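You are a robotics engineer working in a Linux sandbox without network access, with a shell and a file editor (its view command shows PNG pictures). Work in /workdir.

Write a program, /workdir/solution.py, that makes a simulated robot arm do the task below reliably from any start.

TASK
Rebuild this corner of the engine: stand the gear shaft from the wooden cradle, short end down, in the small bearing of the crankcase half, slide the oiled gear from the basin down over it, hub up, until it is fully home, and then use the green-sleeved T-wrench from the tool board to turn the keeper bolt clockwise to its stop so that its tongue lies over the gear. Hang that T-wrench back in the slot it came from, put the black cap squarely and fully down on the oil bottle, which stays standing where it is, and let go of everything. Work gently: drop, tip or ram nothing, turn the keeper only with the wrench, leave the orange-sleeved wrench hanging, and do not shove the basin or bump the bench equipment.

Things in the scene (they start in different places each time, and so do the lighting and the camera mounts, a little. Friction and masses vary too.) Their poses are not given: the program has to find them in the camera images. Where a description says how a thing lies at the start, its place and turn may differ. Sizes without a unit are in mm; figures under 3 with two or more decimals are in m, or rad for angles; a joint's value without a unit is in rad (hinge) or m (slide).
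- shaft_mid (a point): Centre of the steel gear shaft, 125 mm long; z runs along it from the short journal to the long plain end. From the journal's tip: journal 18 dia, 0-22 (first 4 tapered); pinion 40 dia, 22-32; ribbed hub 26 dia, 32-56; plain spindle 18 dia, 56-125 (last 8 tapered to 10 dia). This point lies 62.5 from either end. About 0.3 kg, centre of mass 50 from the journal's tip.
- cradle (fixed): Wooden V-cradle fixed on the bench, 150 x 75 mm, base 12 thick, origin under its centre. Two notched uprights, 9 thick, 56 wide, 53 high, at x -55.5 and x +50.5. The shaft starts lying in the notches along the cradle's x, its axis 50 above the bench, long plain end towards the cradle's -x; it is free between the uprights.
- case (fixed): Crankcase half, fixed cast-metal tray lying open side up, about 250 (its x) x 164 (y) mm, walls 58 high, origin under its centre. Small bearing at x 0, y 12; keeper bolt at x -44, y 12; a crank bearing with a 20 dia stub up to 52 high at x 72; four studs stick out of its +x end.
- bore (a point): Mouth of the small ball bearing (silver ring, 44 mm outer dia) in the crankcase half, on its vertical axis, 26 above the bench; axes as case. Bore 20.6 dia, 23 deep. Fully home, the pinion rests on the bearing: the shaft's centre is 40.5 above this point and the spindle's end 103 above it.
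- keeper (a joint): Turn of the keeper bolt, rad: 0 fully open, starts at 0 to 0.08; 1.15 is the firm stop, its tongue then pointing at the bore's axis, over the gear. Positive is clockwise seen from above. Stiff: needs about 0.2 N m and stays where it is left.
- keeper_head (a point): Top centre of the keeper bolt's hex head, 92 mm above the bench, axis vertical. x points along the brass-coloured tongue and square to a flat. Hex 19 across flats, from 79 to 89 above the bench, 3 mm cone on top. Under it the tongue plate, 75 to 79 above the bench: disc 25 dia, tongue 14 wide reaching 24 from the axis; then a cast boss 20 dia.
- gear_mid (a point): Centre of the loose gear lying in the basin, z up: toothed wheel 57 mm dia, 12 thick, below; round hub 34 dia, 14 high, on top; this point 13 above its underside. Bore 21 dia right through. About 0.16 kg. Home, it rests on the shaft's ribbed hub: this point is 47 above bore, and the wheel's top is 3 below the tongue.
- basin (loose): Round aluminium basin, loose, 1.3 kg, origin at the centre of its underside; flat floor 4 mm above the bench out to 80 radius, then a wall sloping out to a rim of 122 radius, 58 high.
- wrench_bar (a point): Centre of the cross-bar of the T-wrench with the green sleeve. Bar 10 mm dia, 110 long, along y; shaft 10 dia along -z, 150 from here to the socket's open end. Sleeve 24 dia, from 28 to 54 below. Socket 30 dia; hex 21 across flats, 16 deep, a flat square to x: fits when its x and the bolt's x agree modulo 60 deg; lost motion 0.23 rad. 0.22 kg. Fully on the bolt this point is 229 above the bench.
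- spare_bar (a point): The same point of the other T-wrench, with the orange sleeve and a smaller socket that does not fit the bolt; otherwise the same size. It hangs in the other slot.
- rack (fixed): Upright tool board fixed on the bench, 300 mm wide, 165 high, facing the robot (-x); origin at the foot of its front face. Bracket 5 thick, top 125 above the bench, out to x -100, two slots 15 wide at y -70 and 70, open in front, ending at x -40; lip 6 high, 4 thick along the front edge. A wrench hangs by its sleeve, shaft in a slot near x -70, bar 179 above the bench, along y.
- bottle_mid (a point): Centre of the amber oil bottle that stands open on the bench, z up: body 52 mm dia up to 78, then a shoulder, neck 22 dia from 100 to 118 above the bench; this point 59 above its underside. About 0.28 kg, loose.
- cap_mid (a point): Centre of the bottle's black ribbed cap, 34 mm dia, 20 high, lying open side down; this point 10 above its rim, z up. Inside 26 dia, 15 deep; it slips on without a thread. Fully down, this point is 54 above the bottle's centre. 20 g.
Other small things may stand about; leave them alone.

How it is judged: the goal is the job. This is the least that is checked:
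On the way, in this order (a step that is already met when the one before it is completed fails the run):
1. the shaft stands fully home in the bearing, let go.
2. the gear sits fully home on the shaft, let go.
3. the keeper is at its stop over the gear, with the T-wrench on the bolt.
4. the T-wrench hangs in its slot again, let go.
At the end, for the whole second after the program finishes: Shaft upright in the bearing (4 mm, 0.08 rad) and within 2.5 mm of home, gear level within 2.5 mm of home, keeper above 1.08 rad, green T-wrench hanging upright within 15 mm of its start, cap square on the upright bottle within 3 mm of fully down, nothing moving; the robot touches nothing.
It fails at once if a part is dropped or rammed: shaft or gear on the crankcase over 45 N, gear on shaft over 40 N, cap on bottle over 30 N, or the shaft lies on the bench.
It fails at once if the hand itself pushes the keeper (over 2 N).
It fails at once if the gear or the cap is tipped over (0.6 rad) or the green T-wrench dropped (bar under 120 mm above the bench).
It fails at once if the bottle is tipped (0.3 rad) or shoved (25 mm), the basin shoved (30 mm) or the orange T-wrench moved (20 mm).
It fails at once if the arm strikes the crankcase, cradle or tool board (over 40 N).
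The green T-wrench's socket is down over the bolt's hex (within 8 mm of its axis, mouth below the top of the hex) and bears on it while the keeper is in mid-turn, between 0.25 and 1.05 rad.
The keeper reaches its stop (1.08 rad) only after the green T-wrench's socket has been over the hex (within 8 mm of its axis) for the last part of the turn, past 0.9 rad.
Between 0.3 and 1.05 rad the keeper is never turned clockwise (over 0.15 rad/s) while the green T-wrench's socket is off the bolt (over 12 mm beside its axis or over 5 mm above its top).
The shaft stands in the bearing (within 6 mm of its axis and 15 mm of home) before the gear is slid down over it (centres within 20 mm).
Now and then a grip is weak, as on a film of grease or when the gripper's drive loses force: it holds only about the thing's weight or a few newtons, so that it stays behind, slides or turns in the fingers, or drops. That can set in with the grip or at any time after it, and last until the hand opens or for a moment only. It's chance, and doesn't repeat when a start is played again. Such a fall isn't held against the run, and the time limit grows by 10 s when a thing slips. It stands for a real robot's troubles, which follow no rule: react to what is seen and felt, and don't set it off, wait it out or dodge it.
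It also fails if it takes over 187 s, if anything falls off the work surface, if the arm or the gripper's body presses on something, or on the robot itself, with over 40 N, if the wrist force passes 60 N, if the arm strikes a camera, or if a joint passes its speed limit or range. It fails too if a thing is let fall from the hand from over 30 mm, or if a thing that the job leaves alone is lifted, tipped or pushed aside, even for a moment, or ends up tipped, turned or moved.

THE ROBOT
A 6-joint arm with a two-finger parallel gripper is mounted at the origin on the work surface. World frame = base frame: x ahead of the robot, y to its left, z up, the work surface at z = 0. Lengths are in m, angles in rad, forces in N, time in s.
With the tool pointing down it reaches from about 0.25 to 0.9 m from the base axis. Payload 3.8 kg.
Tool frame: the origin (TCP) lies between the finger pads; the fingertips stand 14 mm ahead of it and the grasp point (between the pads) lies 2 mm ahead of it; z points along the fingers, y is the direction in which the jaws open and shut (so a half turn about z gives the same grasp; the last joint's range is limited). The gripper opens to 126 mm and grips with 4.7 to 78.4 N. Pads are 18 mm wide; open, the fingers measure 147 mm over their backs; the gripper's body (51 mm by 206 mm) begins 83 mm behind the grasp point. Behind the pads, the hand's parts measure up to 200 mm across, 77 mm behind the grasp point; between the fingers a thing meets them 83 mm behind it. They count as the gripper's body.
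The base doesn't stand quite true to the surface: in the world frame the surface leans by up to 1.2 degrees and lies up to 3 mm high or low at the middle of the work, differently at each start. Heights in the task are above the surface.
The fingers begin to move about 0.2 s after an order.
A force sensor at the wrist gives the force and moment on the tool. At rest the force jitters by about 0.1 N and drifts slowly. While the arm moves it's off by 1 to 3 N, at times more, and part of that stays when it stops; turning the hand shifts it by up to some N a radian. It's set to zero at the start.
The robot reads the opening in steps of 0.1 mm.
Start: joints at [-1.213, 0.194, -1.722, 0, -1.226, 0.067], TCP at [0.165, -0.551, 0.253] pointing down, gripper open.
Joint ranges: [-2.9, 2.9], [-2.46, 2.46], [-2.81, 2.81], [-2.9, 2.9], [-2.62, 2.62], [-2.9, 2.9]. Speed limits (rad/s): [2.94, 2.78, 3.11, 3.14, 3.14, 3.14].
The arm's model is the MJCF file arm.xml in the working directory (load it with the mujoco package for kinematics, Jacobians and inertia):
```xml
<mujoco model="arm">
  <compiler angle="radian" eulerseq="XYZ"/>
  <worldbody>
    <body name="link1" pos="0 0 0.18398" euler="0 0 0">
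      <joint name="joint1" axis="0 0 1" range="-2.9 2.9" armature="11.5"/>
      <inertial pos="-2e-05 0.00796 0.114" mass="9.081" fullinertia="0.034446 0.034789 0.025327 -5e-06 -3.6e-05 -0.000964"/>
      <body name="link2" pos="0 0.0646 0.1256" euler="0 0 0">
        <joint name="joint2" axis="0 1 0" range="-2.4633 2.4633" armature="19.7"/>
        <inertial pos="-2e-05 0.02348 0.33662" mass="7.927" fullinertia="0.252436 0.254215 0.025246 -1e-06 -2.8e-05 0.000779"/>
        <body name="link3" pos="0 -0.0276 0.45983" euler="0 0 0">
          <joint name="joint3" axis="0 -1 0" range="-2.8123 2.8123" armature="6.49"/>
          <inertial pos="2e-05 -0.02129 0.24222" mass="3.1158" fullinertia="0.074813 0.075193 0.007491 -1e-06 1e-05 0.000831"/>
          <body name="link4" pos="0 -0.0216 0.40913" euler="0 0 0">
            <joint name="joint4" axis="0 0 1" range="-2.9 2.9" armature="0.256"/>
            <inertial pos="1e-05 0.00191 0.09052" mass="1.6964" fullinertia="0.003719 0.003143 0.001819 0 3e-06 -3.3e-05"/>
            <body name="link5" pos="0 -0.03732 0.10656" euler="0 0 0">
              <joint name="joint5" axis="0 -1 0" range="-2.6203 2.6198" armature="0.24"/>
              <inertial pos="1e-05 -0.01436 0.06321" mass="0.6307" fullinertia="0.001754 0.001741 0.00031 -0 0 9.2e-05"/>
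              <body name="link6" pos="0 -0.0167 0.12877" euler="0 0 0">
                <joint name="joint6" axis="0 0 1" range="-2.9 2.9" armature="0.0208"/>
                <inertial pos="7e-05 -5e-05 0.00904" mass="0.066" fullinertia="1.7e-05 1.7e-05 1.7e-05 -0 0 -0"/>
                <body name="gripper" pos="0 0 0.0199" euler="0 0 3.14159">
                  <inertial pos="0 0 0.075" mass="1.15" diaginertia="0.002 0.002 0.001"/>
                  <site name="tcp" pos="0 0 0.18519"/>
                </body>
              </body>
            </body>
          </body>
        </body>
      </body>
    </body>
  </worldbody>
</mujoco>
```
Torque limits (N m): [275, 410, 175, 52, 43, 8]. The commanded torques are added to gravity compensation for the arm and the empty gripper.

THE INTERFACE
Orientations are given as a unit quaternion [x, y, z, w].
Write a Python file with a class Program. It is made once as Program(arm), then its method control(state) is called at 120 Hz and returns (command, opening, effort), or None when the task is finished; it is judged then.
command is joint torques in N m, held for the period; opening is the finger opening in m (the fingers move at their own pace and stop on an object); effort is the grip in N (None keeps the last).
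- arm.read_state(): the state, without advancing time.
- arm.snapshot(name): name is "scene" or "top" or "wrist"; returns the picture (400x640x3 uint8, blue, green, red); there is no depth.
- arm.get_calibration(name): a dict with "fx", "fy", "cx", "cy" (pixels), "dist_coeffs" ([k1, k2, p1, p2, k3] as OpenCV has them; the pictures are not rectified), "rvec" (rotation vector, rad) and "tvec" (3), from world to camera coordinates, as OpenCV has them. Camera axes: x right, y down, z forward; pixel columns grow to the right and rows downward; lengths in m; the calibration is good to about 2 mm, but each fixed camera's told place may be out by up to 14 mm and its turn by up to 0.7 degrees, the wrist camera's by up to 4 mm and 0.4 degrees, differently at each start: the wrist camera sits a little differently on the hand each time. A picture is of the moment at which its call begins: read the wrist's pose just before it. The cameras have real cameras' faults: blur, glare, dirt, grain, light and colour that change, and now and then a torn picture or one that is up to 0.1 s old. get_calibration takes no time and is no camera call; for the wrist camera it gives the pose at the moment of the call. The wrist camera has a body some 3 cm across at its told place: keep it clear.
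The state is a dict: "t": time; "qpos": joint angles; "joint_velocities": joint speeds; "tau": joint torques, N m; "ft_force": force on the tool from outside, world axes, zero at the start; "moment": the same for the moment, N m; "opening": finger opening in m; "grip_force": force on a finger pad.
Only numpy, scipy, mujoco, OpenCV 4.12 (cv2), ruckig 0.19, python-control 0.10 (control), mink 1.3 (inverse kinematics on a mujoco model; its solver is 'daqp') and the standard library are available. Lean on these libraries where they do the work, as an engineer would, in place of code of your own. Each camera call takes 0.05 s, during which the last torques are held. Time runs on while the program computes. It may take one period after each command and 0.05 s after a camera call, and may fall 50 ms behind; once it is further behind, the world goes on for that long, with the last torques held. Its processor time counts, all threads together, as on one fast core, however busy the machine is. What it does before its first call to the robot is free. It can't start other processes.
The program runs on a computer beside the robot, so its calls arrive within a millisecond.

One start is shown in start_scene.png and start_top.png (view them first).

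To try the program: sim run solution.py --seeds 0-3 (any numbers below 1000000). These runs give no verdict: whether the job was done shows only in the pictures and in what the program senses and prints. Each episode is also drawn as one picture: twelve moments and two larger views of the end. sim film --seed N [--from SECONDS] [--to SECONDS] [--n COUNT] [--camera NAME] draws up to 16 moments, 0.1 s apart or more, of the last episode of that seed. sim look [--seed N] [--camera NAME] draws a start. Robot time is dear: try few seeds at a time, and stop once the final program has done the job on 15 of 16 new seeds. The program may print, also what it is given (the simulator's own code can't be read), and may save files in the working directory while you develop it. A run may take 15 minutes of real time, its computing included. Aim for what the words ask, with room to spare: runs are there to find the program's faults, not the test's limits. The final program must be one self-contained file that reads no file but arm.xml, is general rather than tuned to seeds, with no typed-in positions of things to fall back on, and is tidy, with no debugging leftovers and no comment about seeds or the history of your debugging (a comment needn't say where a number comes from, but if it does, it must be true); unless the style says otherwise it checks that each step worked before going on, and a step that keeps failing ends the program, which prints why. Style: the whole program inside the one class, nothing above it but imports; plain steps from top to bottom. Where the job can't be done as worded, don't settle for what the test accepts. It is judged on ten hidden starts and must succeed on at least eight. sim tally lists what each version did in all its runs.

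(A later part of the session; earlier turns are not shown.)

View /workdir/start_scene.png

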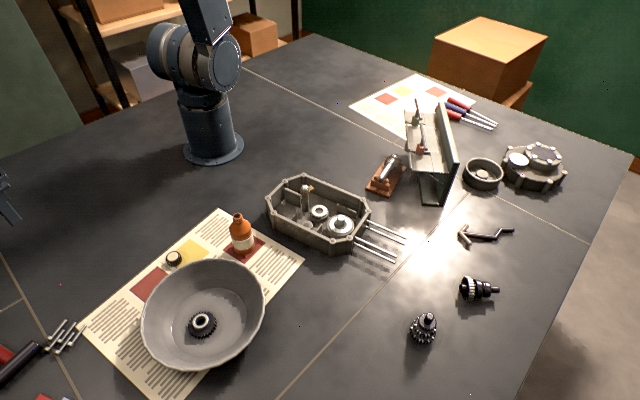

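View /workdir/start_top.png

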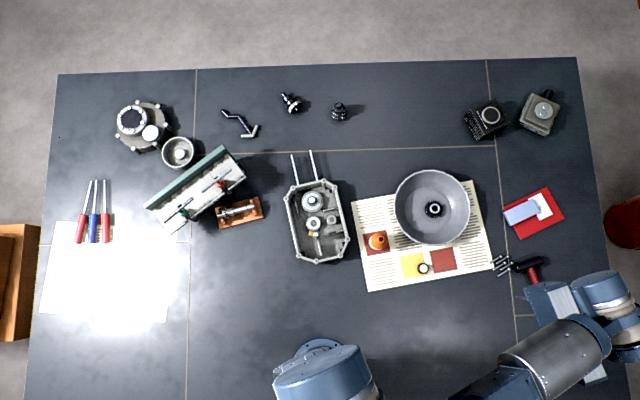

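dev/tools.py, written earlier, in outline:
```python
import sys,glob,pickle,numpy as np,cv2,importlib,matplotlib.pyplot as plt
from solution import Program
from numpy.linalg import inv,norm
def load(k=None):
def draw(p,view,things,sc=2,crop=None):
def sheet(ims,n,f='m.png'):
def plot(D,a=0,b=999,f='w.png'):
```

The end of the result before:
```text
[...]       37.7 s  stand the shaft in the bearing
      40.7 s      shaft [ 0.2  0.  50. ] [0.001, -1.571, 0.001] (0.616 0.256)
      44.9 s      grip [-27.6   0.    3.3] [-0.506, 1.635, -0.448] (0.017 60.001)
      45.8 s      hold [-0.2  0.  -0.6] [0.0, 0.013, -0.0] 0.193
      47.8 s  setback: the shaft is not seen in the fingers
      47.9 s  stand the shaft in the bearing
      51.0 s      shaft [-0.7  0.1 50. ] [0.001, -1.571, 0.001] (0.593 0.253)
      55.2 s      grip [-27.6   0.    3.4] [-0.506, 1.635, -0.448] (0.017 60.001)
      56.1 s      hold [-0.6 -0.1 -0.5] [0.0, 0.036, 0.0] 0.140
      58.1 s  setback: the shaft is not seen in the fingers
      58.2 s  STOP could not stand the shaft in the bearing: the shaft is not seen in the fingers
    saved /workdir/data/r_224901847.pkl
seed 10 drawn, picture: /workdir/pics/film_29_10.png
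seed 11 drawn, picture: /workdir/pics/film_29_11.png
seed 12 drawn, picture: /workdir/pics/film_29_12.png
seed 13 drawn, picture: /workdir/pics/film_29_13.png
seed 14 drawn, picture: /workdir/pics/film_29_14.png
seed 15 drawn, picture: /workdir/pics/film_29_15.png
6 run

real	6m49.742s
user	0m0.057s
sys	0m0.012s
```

```bash
cd /workdir; cat > dev/scan.py <<'E'
import sys;sys.path.insert(0,'dev')
from tools import *
for f in sorted(glob.glob('data/r_*'))[-int(sys.argv[1]):]:
    L=pickle.load(open(f,'rb'))['log'];h=L[:,22];e=np.flatnonzero(np.diff(np.r_[0,h>0,0]))
    print(f,[('%d'%h[a],'%.0f'%L[a,0],'F%.0f'%L[a:b,20].min(),'o%.1f'%(np.ptp(L[a:b,19])*1e3)) for a,b in zip(e[::2],e[1::2])])
E
python dev/scan.py 13; python -c "
import sys;sys.path.insert(0,'dev')
from tools import *
ims=[]
for k in ('224694857','224717150','224901847'):
  p,D,V=load(k)
  g=[f for f in D['fits'] if f[1]=='shaft' and len(f[2])==1]
  ims+=[draw(p,V[h[2][0]],[('shaft',h[4])],2)[:,200:1000] for h in (g[0],g[-1])]
sheet(ims,2)
"; sim film --seed 12 --from 24 --to 51 --n 12
```

View /workdir/m.png

```text
data/r_223761276.pkl [('1', '22', 'F60', 'o0.0'), ('2', '46', 'F50', 'o0.0'), ('3', '67', 'F60', 'o0.1'), ('4', '103', 'F20', 'o0.0')]
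data/r_223933406.pkl []
data/r_223936705.pkl []
data/r_223970873.pkl [('1', '26', 'F60', 'o0.0'), ('2', '47', 'F50', 'o0.0')]
data/r_223976316.pkl [('1', '24', 'F60', 'o0.0'), ('2', '46', 'F36', 'o0.5')]
data/r_224031374.pkl []
data/r_224031793.pkl []
data/r_224694857.pkl [('1', '25', 'F47', 'o0.2')]
data/r_224717150.pkl [('1', '25', 'F22', 'o0.6'), ('1', '35', 'F60', 'o0.0'), ('1', '45', 'F60', 'o0.0')]
data/r_224727976.pkl [('1', '25', 'F60', 'o0.0'), ('1', '36', 'F60', 'o0.0'), ('1', '46', 'F60', 'o0.0'), ('1', '56', 'F60', 'o0.0')]
data/r_224856455.pkl [('1', '26', 'F60', 'o0.0'), ('2', '47', 'F50', 'o0.1'), ('3', '69', 'F60', 'o0.0'), ('4', '104', 'F20', 'o0.0')]
data/r_224901847.pkl [('1', '24', 'F60', 'o0.0'), ('1', '35', 'F60', 'o0.0'), ('1', '45', 'F60', 'o0.0'), ('1', '55', 'F22', 'o0.5')]
data/r_224991449.pkl [('1', '24', 'F60', 'o0.0'), ('2', '46', 'F50', 'o0.0'), ('3', '68', 'F60', 'o0.0'), ('4', '103', 'F20', 'o0.0')]
picture: /workdir/pics/part_1_12.png
```

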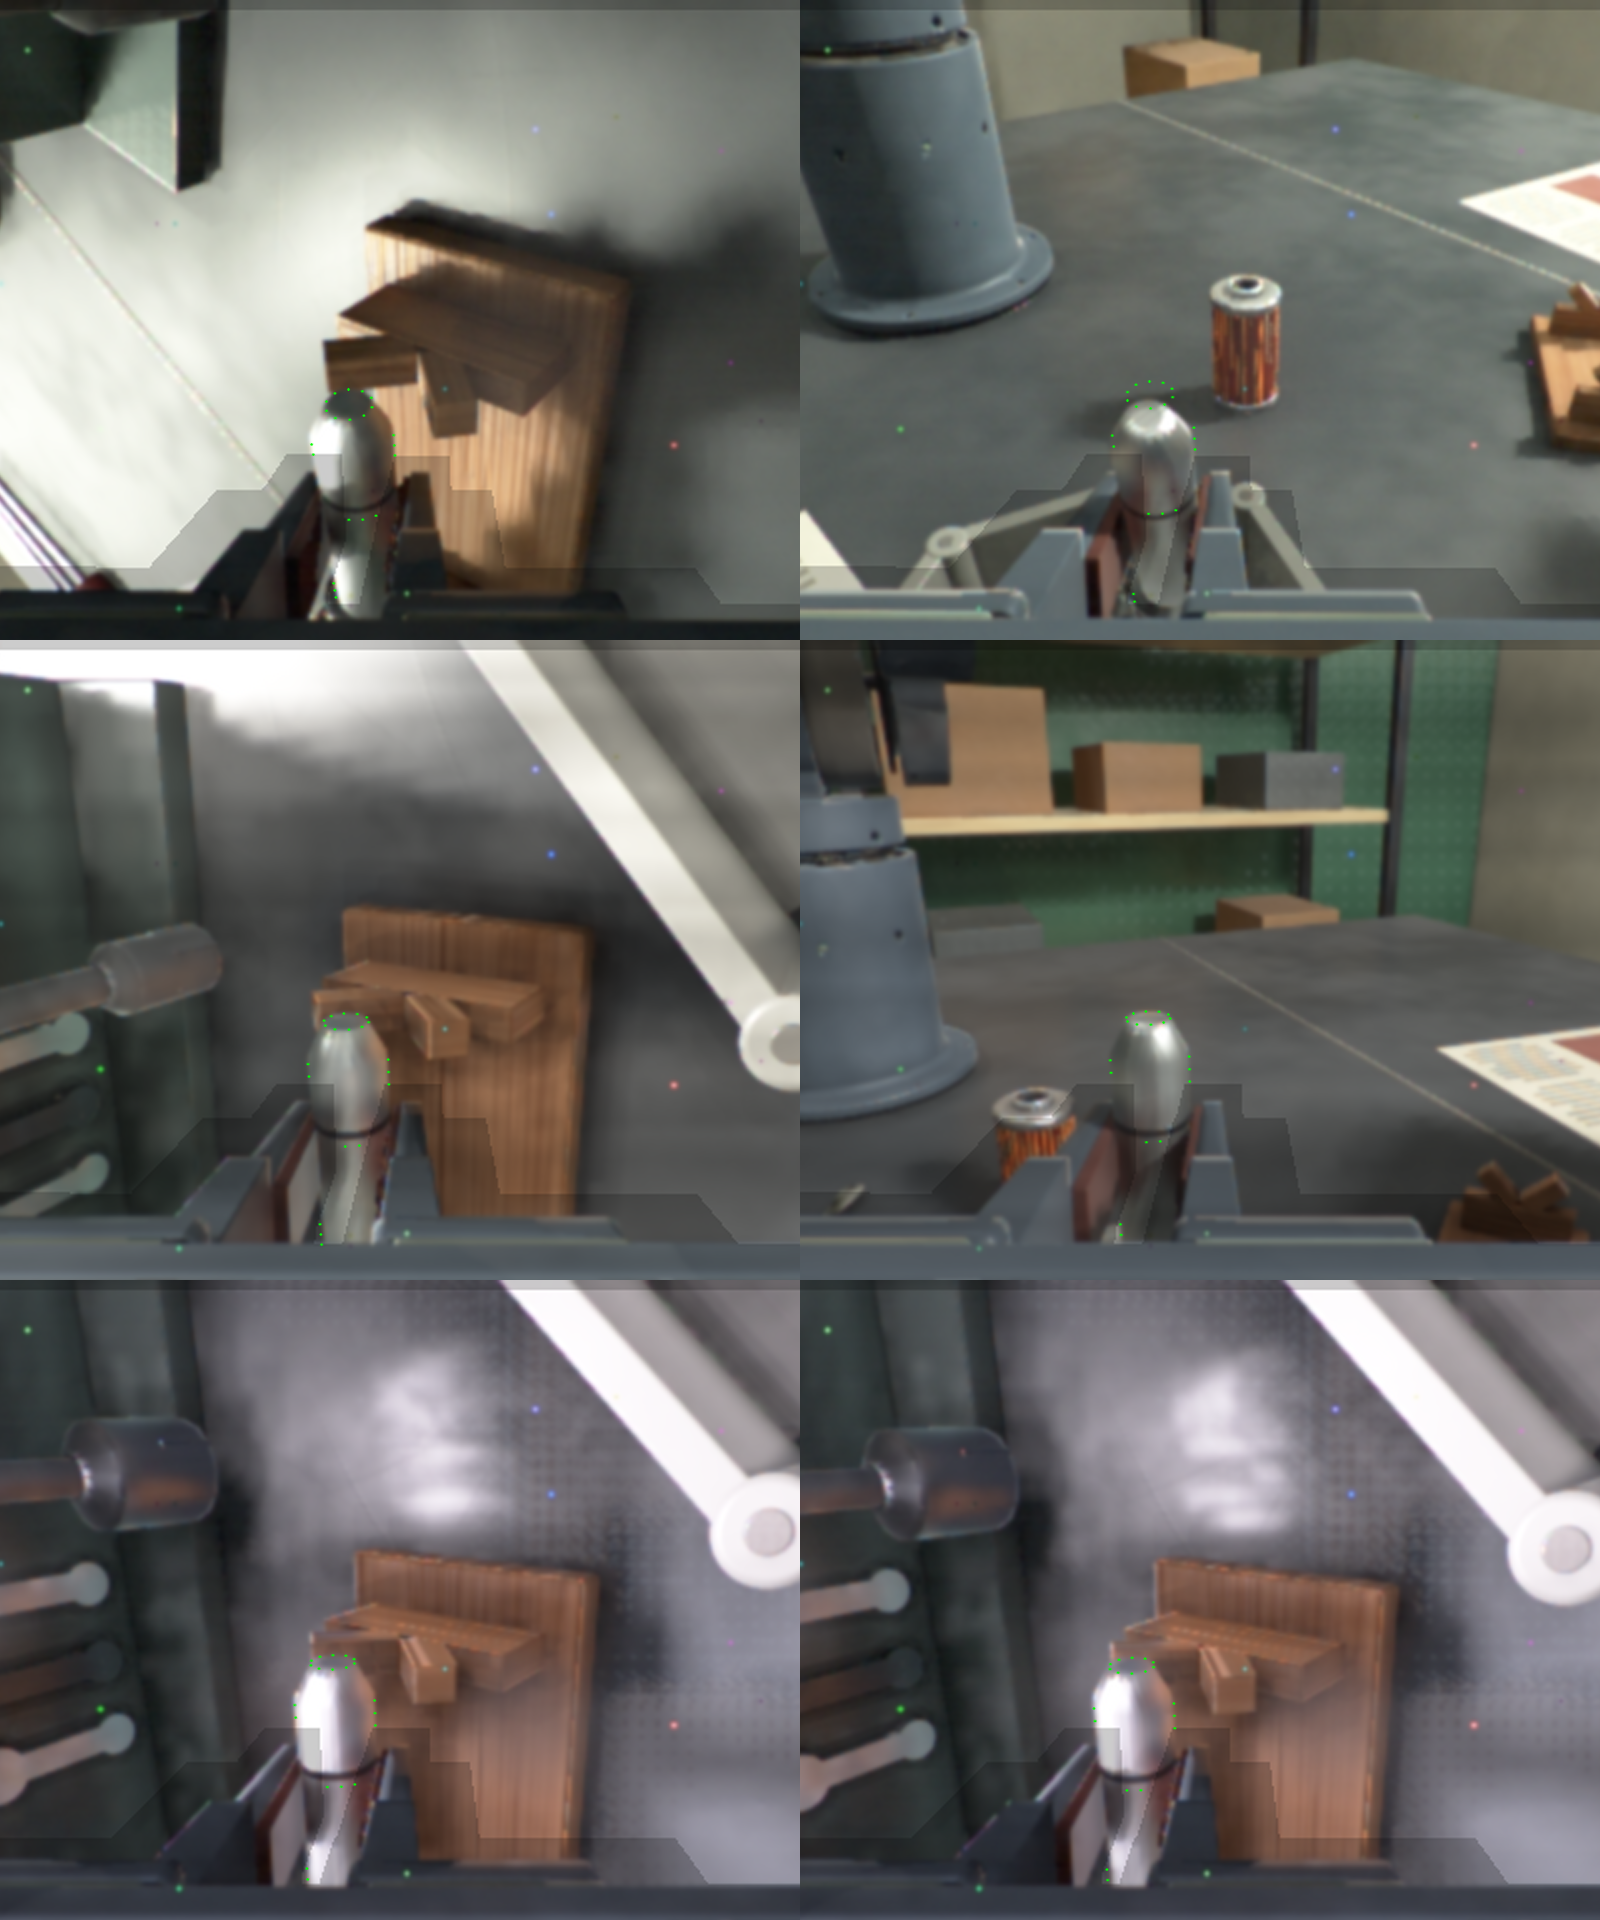

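```bash
cd /workdir; python -c "
import sys;sys.path.insert(0,'dev')
from tools import *
fig,ax=plt.subplots(4,3,figsize=(20,13))
for k,a,(t0,t1) in zip(('223976316','224694857','224717150','224901847'),ax,((45,50),(24,35),(24,28),(54.5,58))):
  L=pickle.load(open('data/r_%s.pkl'%k,'rb'))['log'];L=L[(L[:,0]>t0)&(L[:,0]<t1)]
  a[0].plot(L[:,0],L[:,20],L[:,0],L[:,19]*1e3);a[1].plot(L[:,0],L[:,13:16]);a[2].plot(L[:,0],L[:,16:19])
plt.tight_layout();plt.savefig('w.png',dpi=80)
"
```

View /workdir/w.png

View /workdir/pics/part_1_12.png

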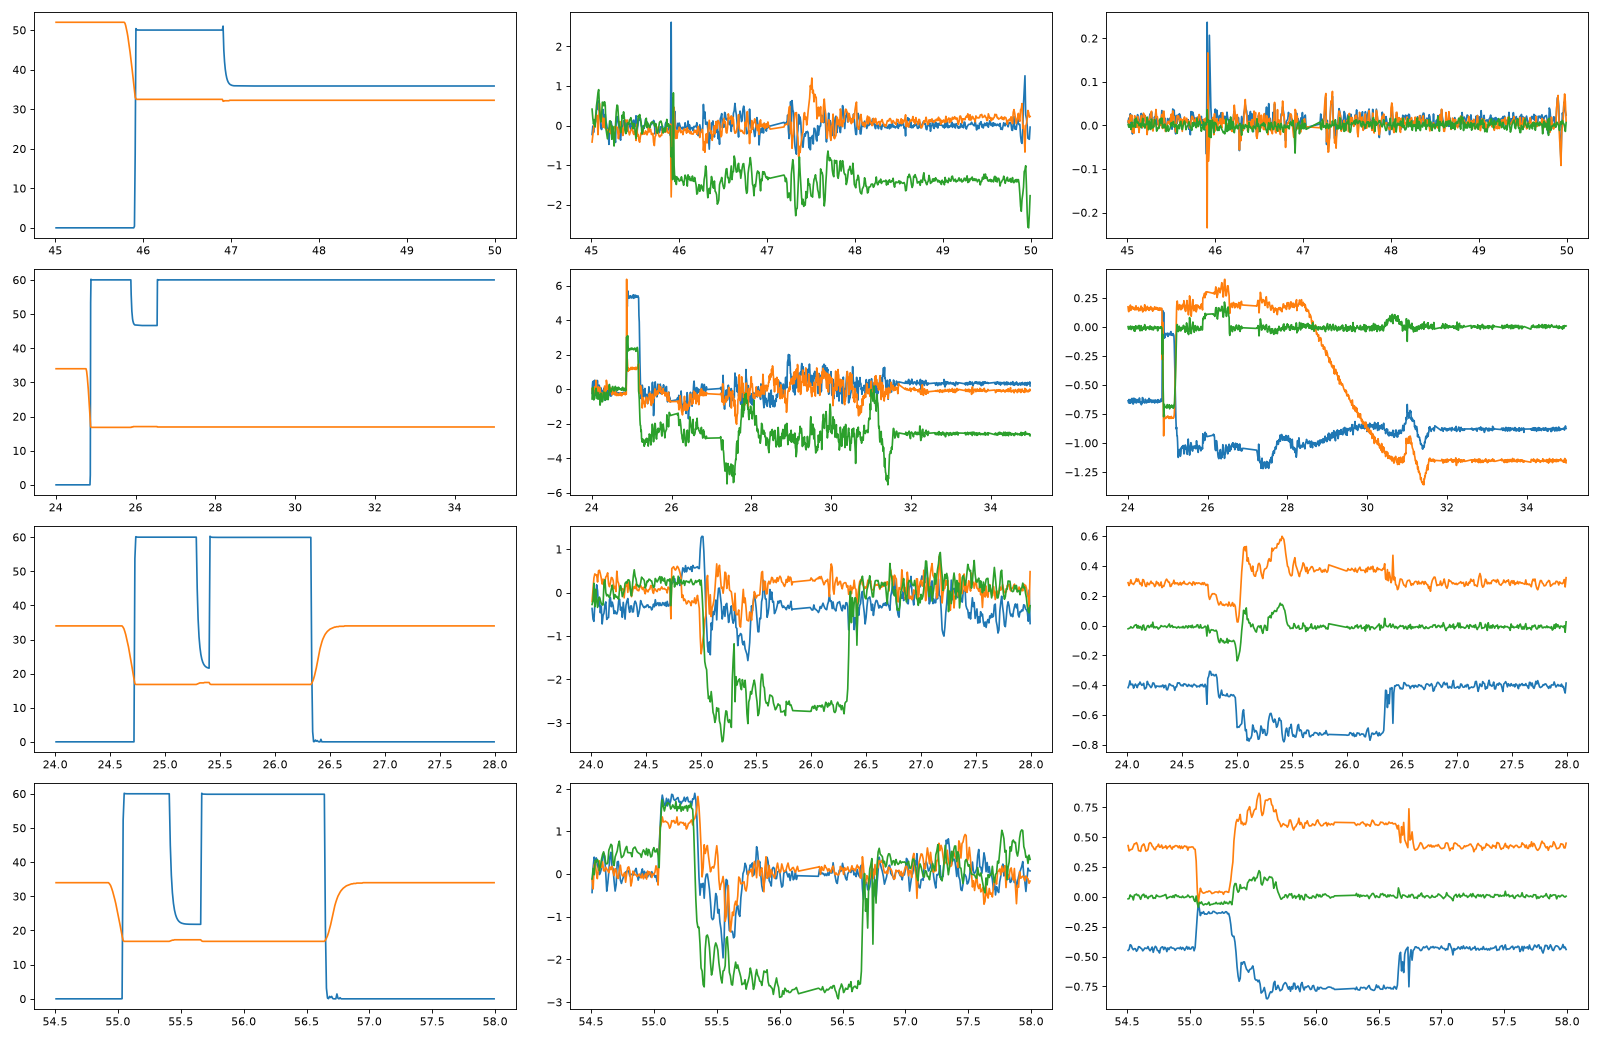

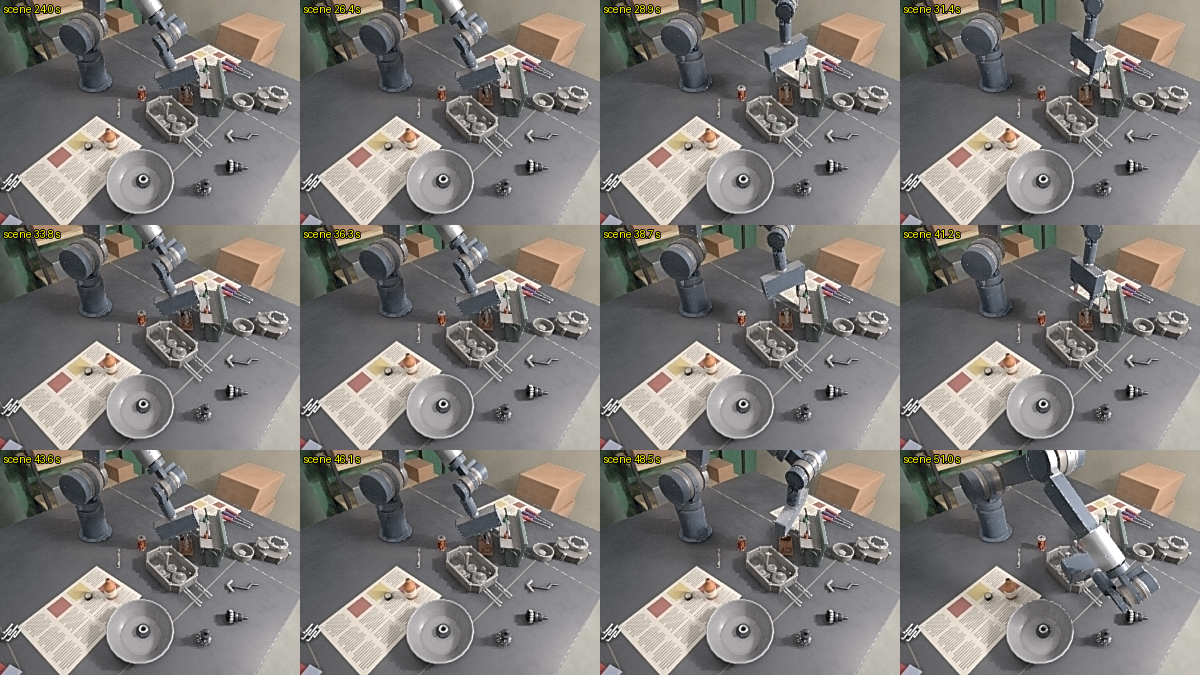

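```bash
cd /workdir; python -c "
import sys;sys.path.insert(0,'dev')
from tools import *
ims=[]
def o(p): return np.vstack([p.ring(15,-150),p.ring(15,-124),p.ring(5,-114),p.ring(12,-28),p.ring(12,-54)]+[p.line((0,0,a),(0,0,b),4,s*r) for a,b,r in ((-150,-124,15),(-114,-54,5),(-54,-28,12)) for s in (1,-1)])
for k in ('224901847','224717150'):
  p,D,V=load(k);h=[f for f in D['fits'] if f[1]=='shaft' and len(f[2])==1][0]
  ims.append(draw(p,V[h[2][0]],[(o(p),p.things['rack']@p.pose((-.07,y,.179))) for y in (-.07,.07)],3)[:,:900])
for k in ('224856455','224991449'):
  p,D,V=load(k)
  for h in [f for f in D['fits'] if f[1]=='wrench' and len(f[2])==1][1:3]: ims.append(draw(p,V[h[2][0]],[(o(p),h[3]),('wrench',h[3])],5)[640:,1000:1900])
sheet(ims,2)
"
```

View /workdir/m.png

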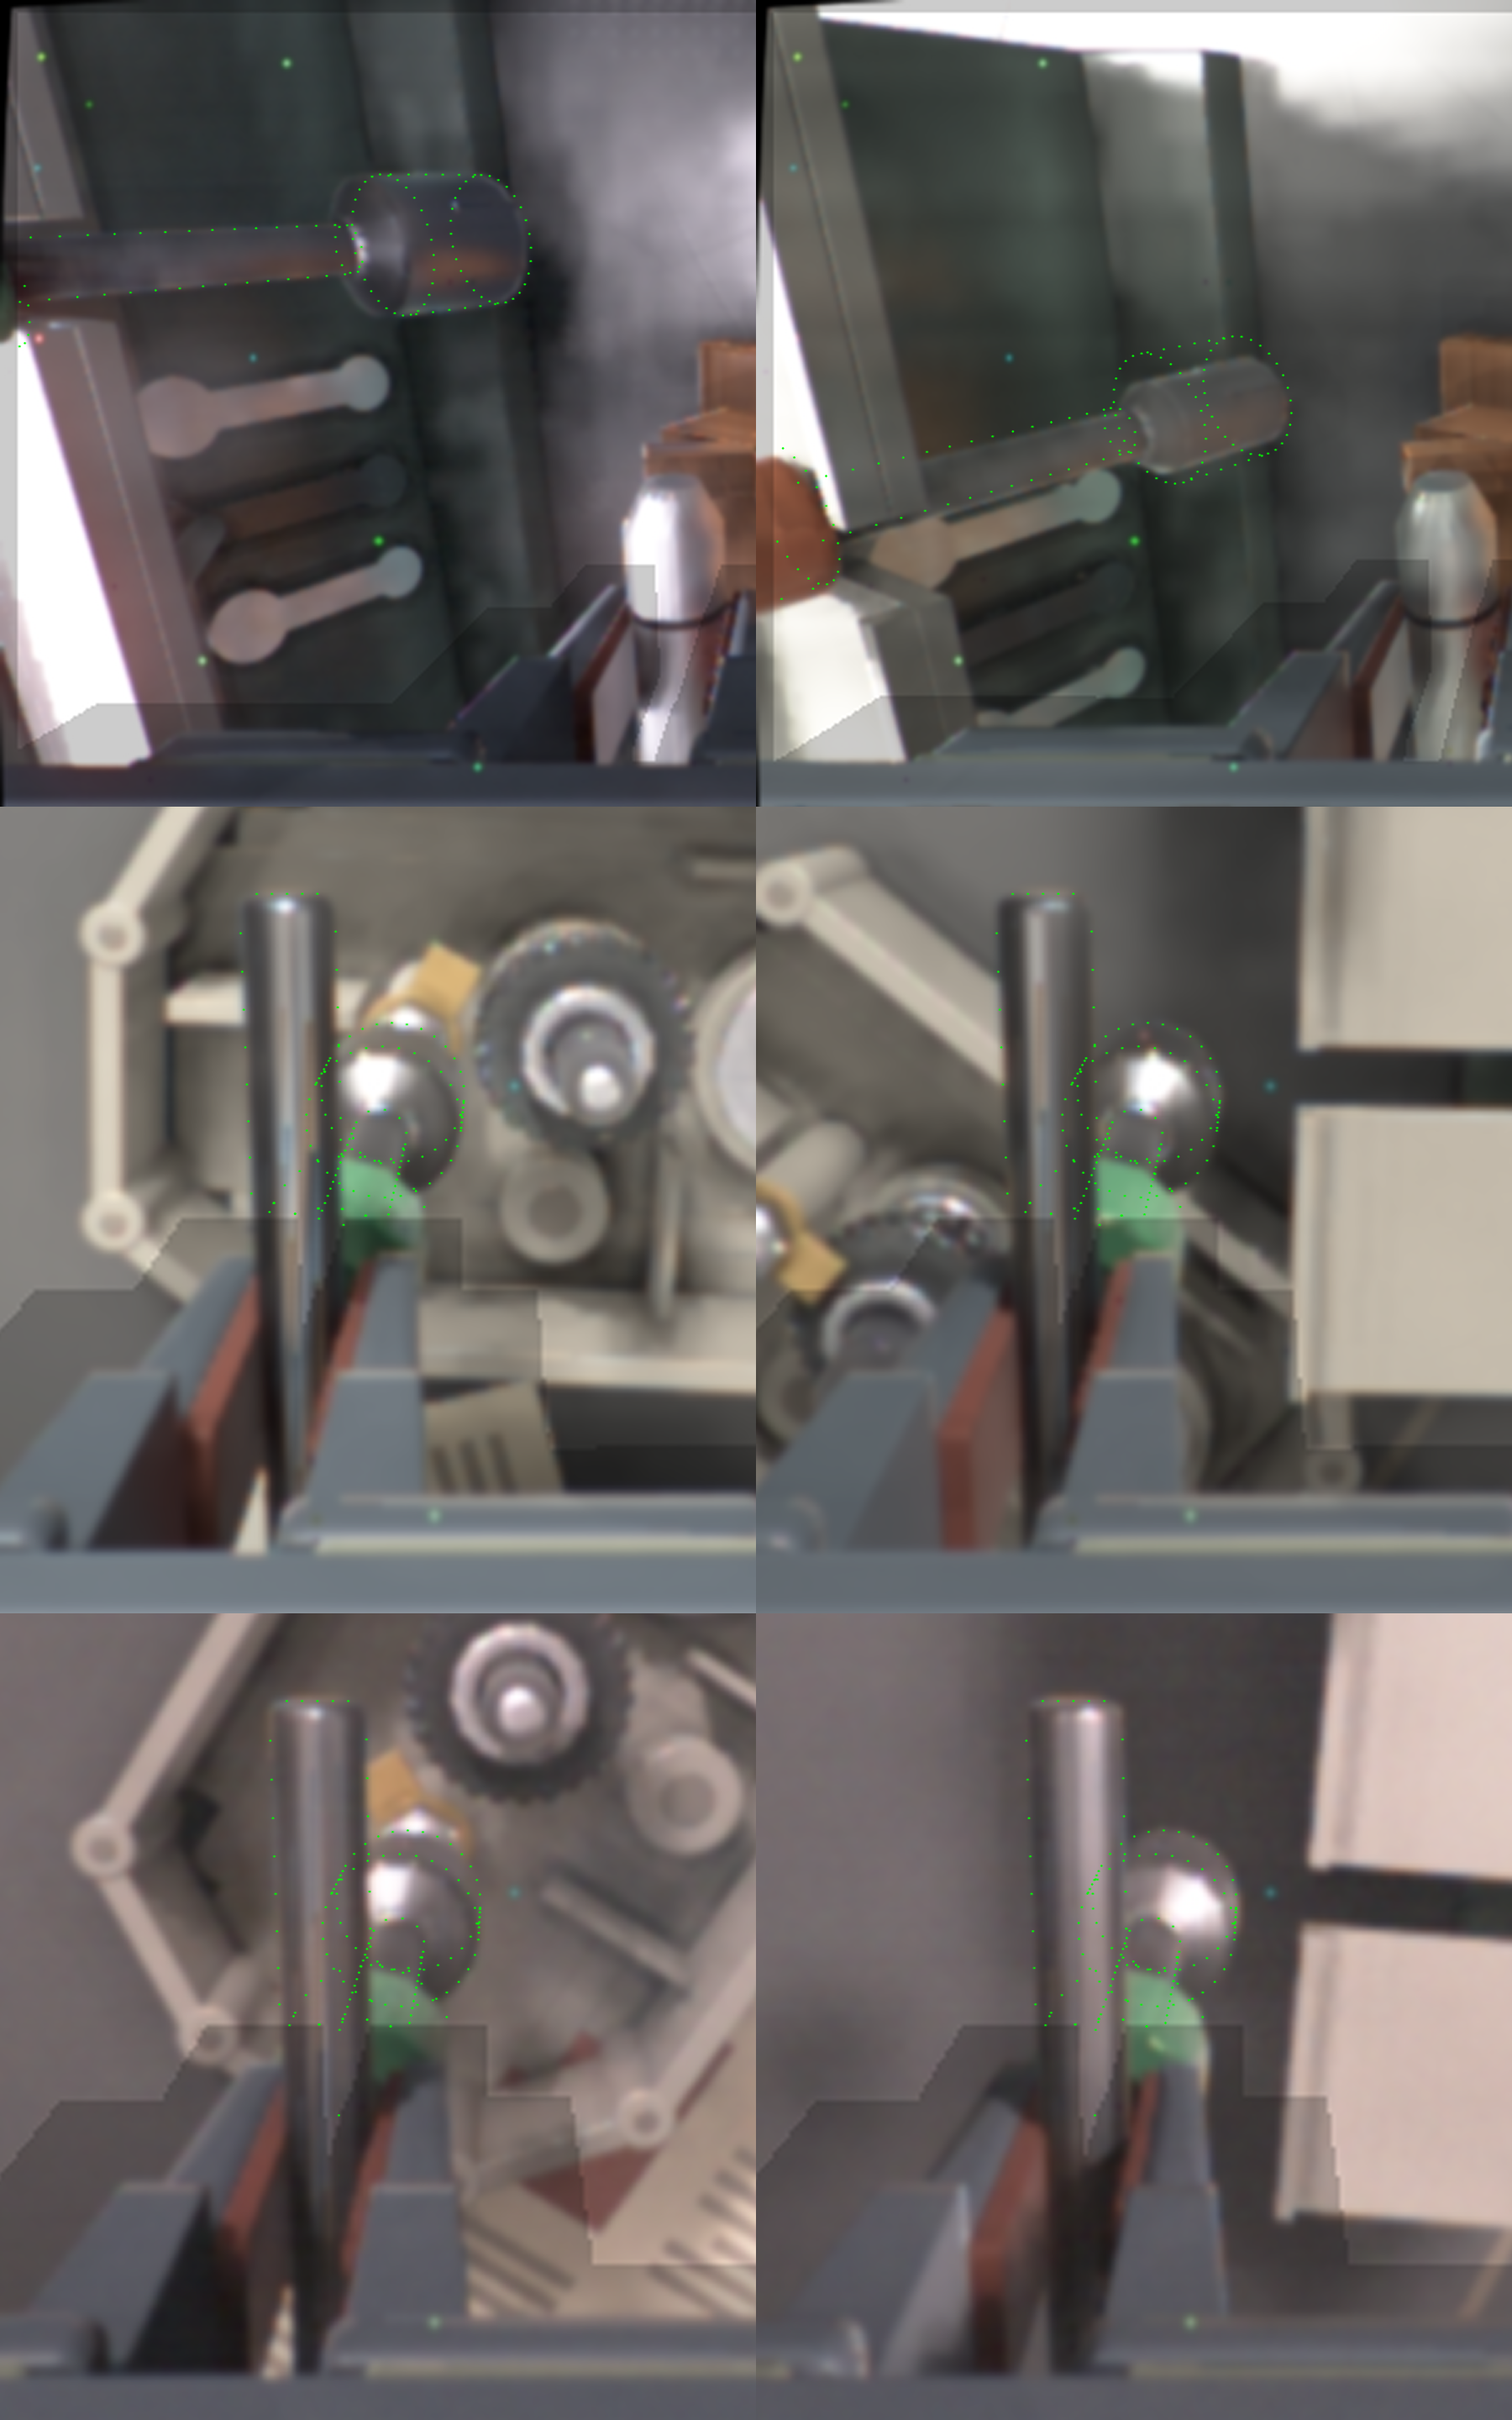

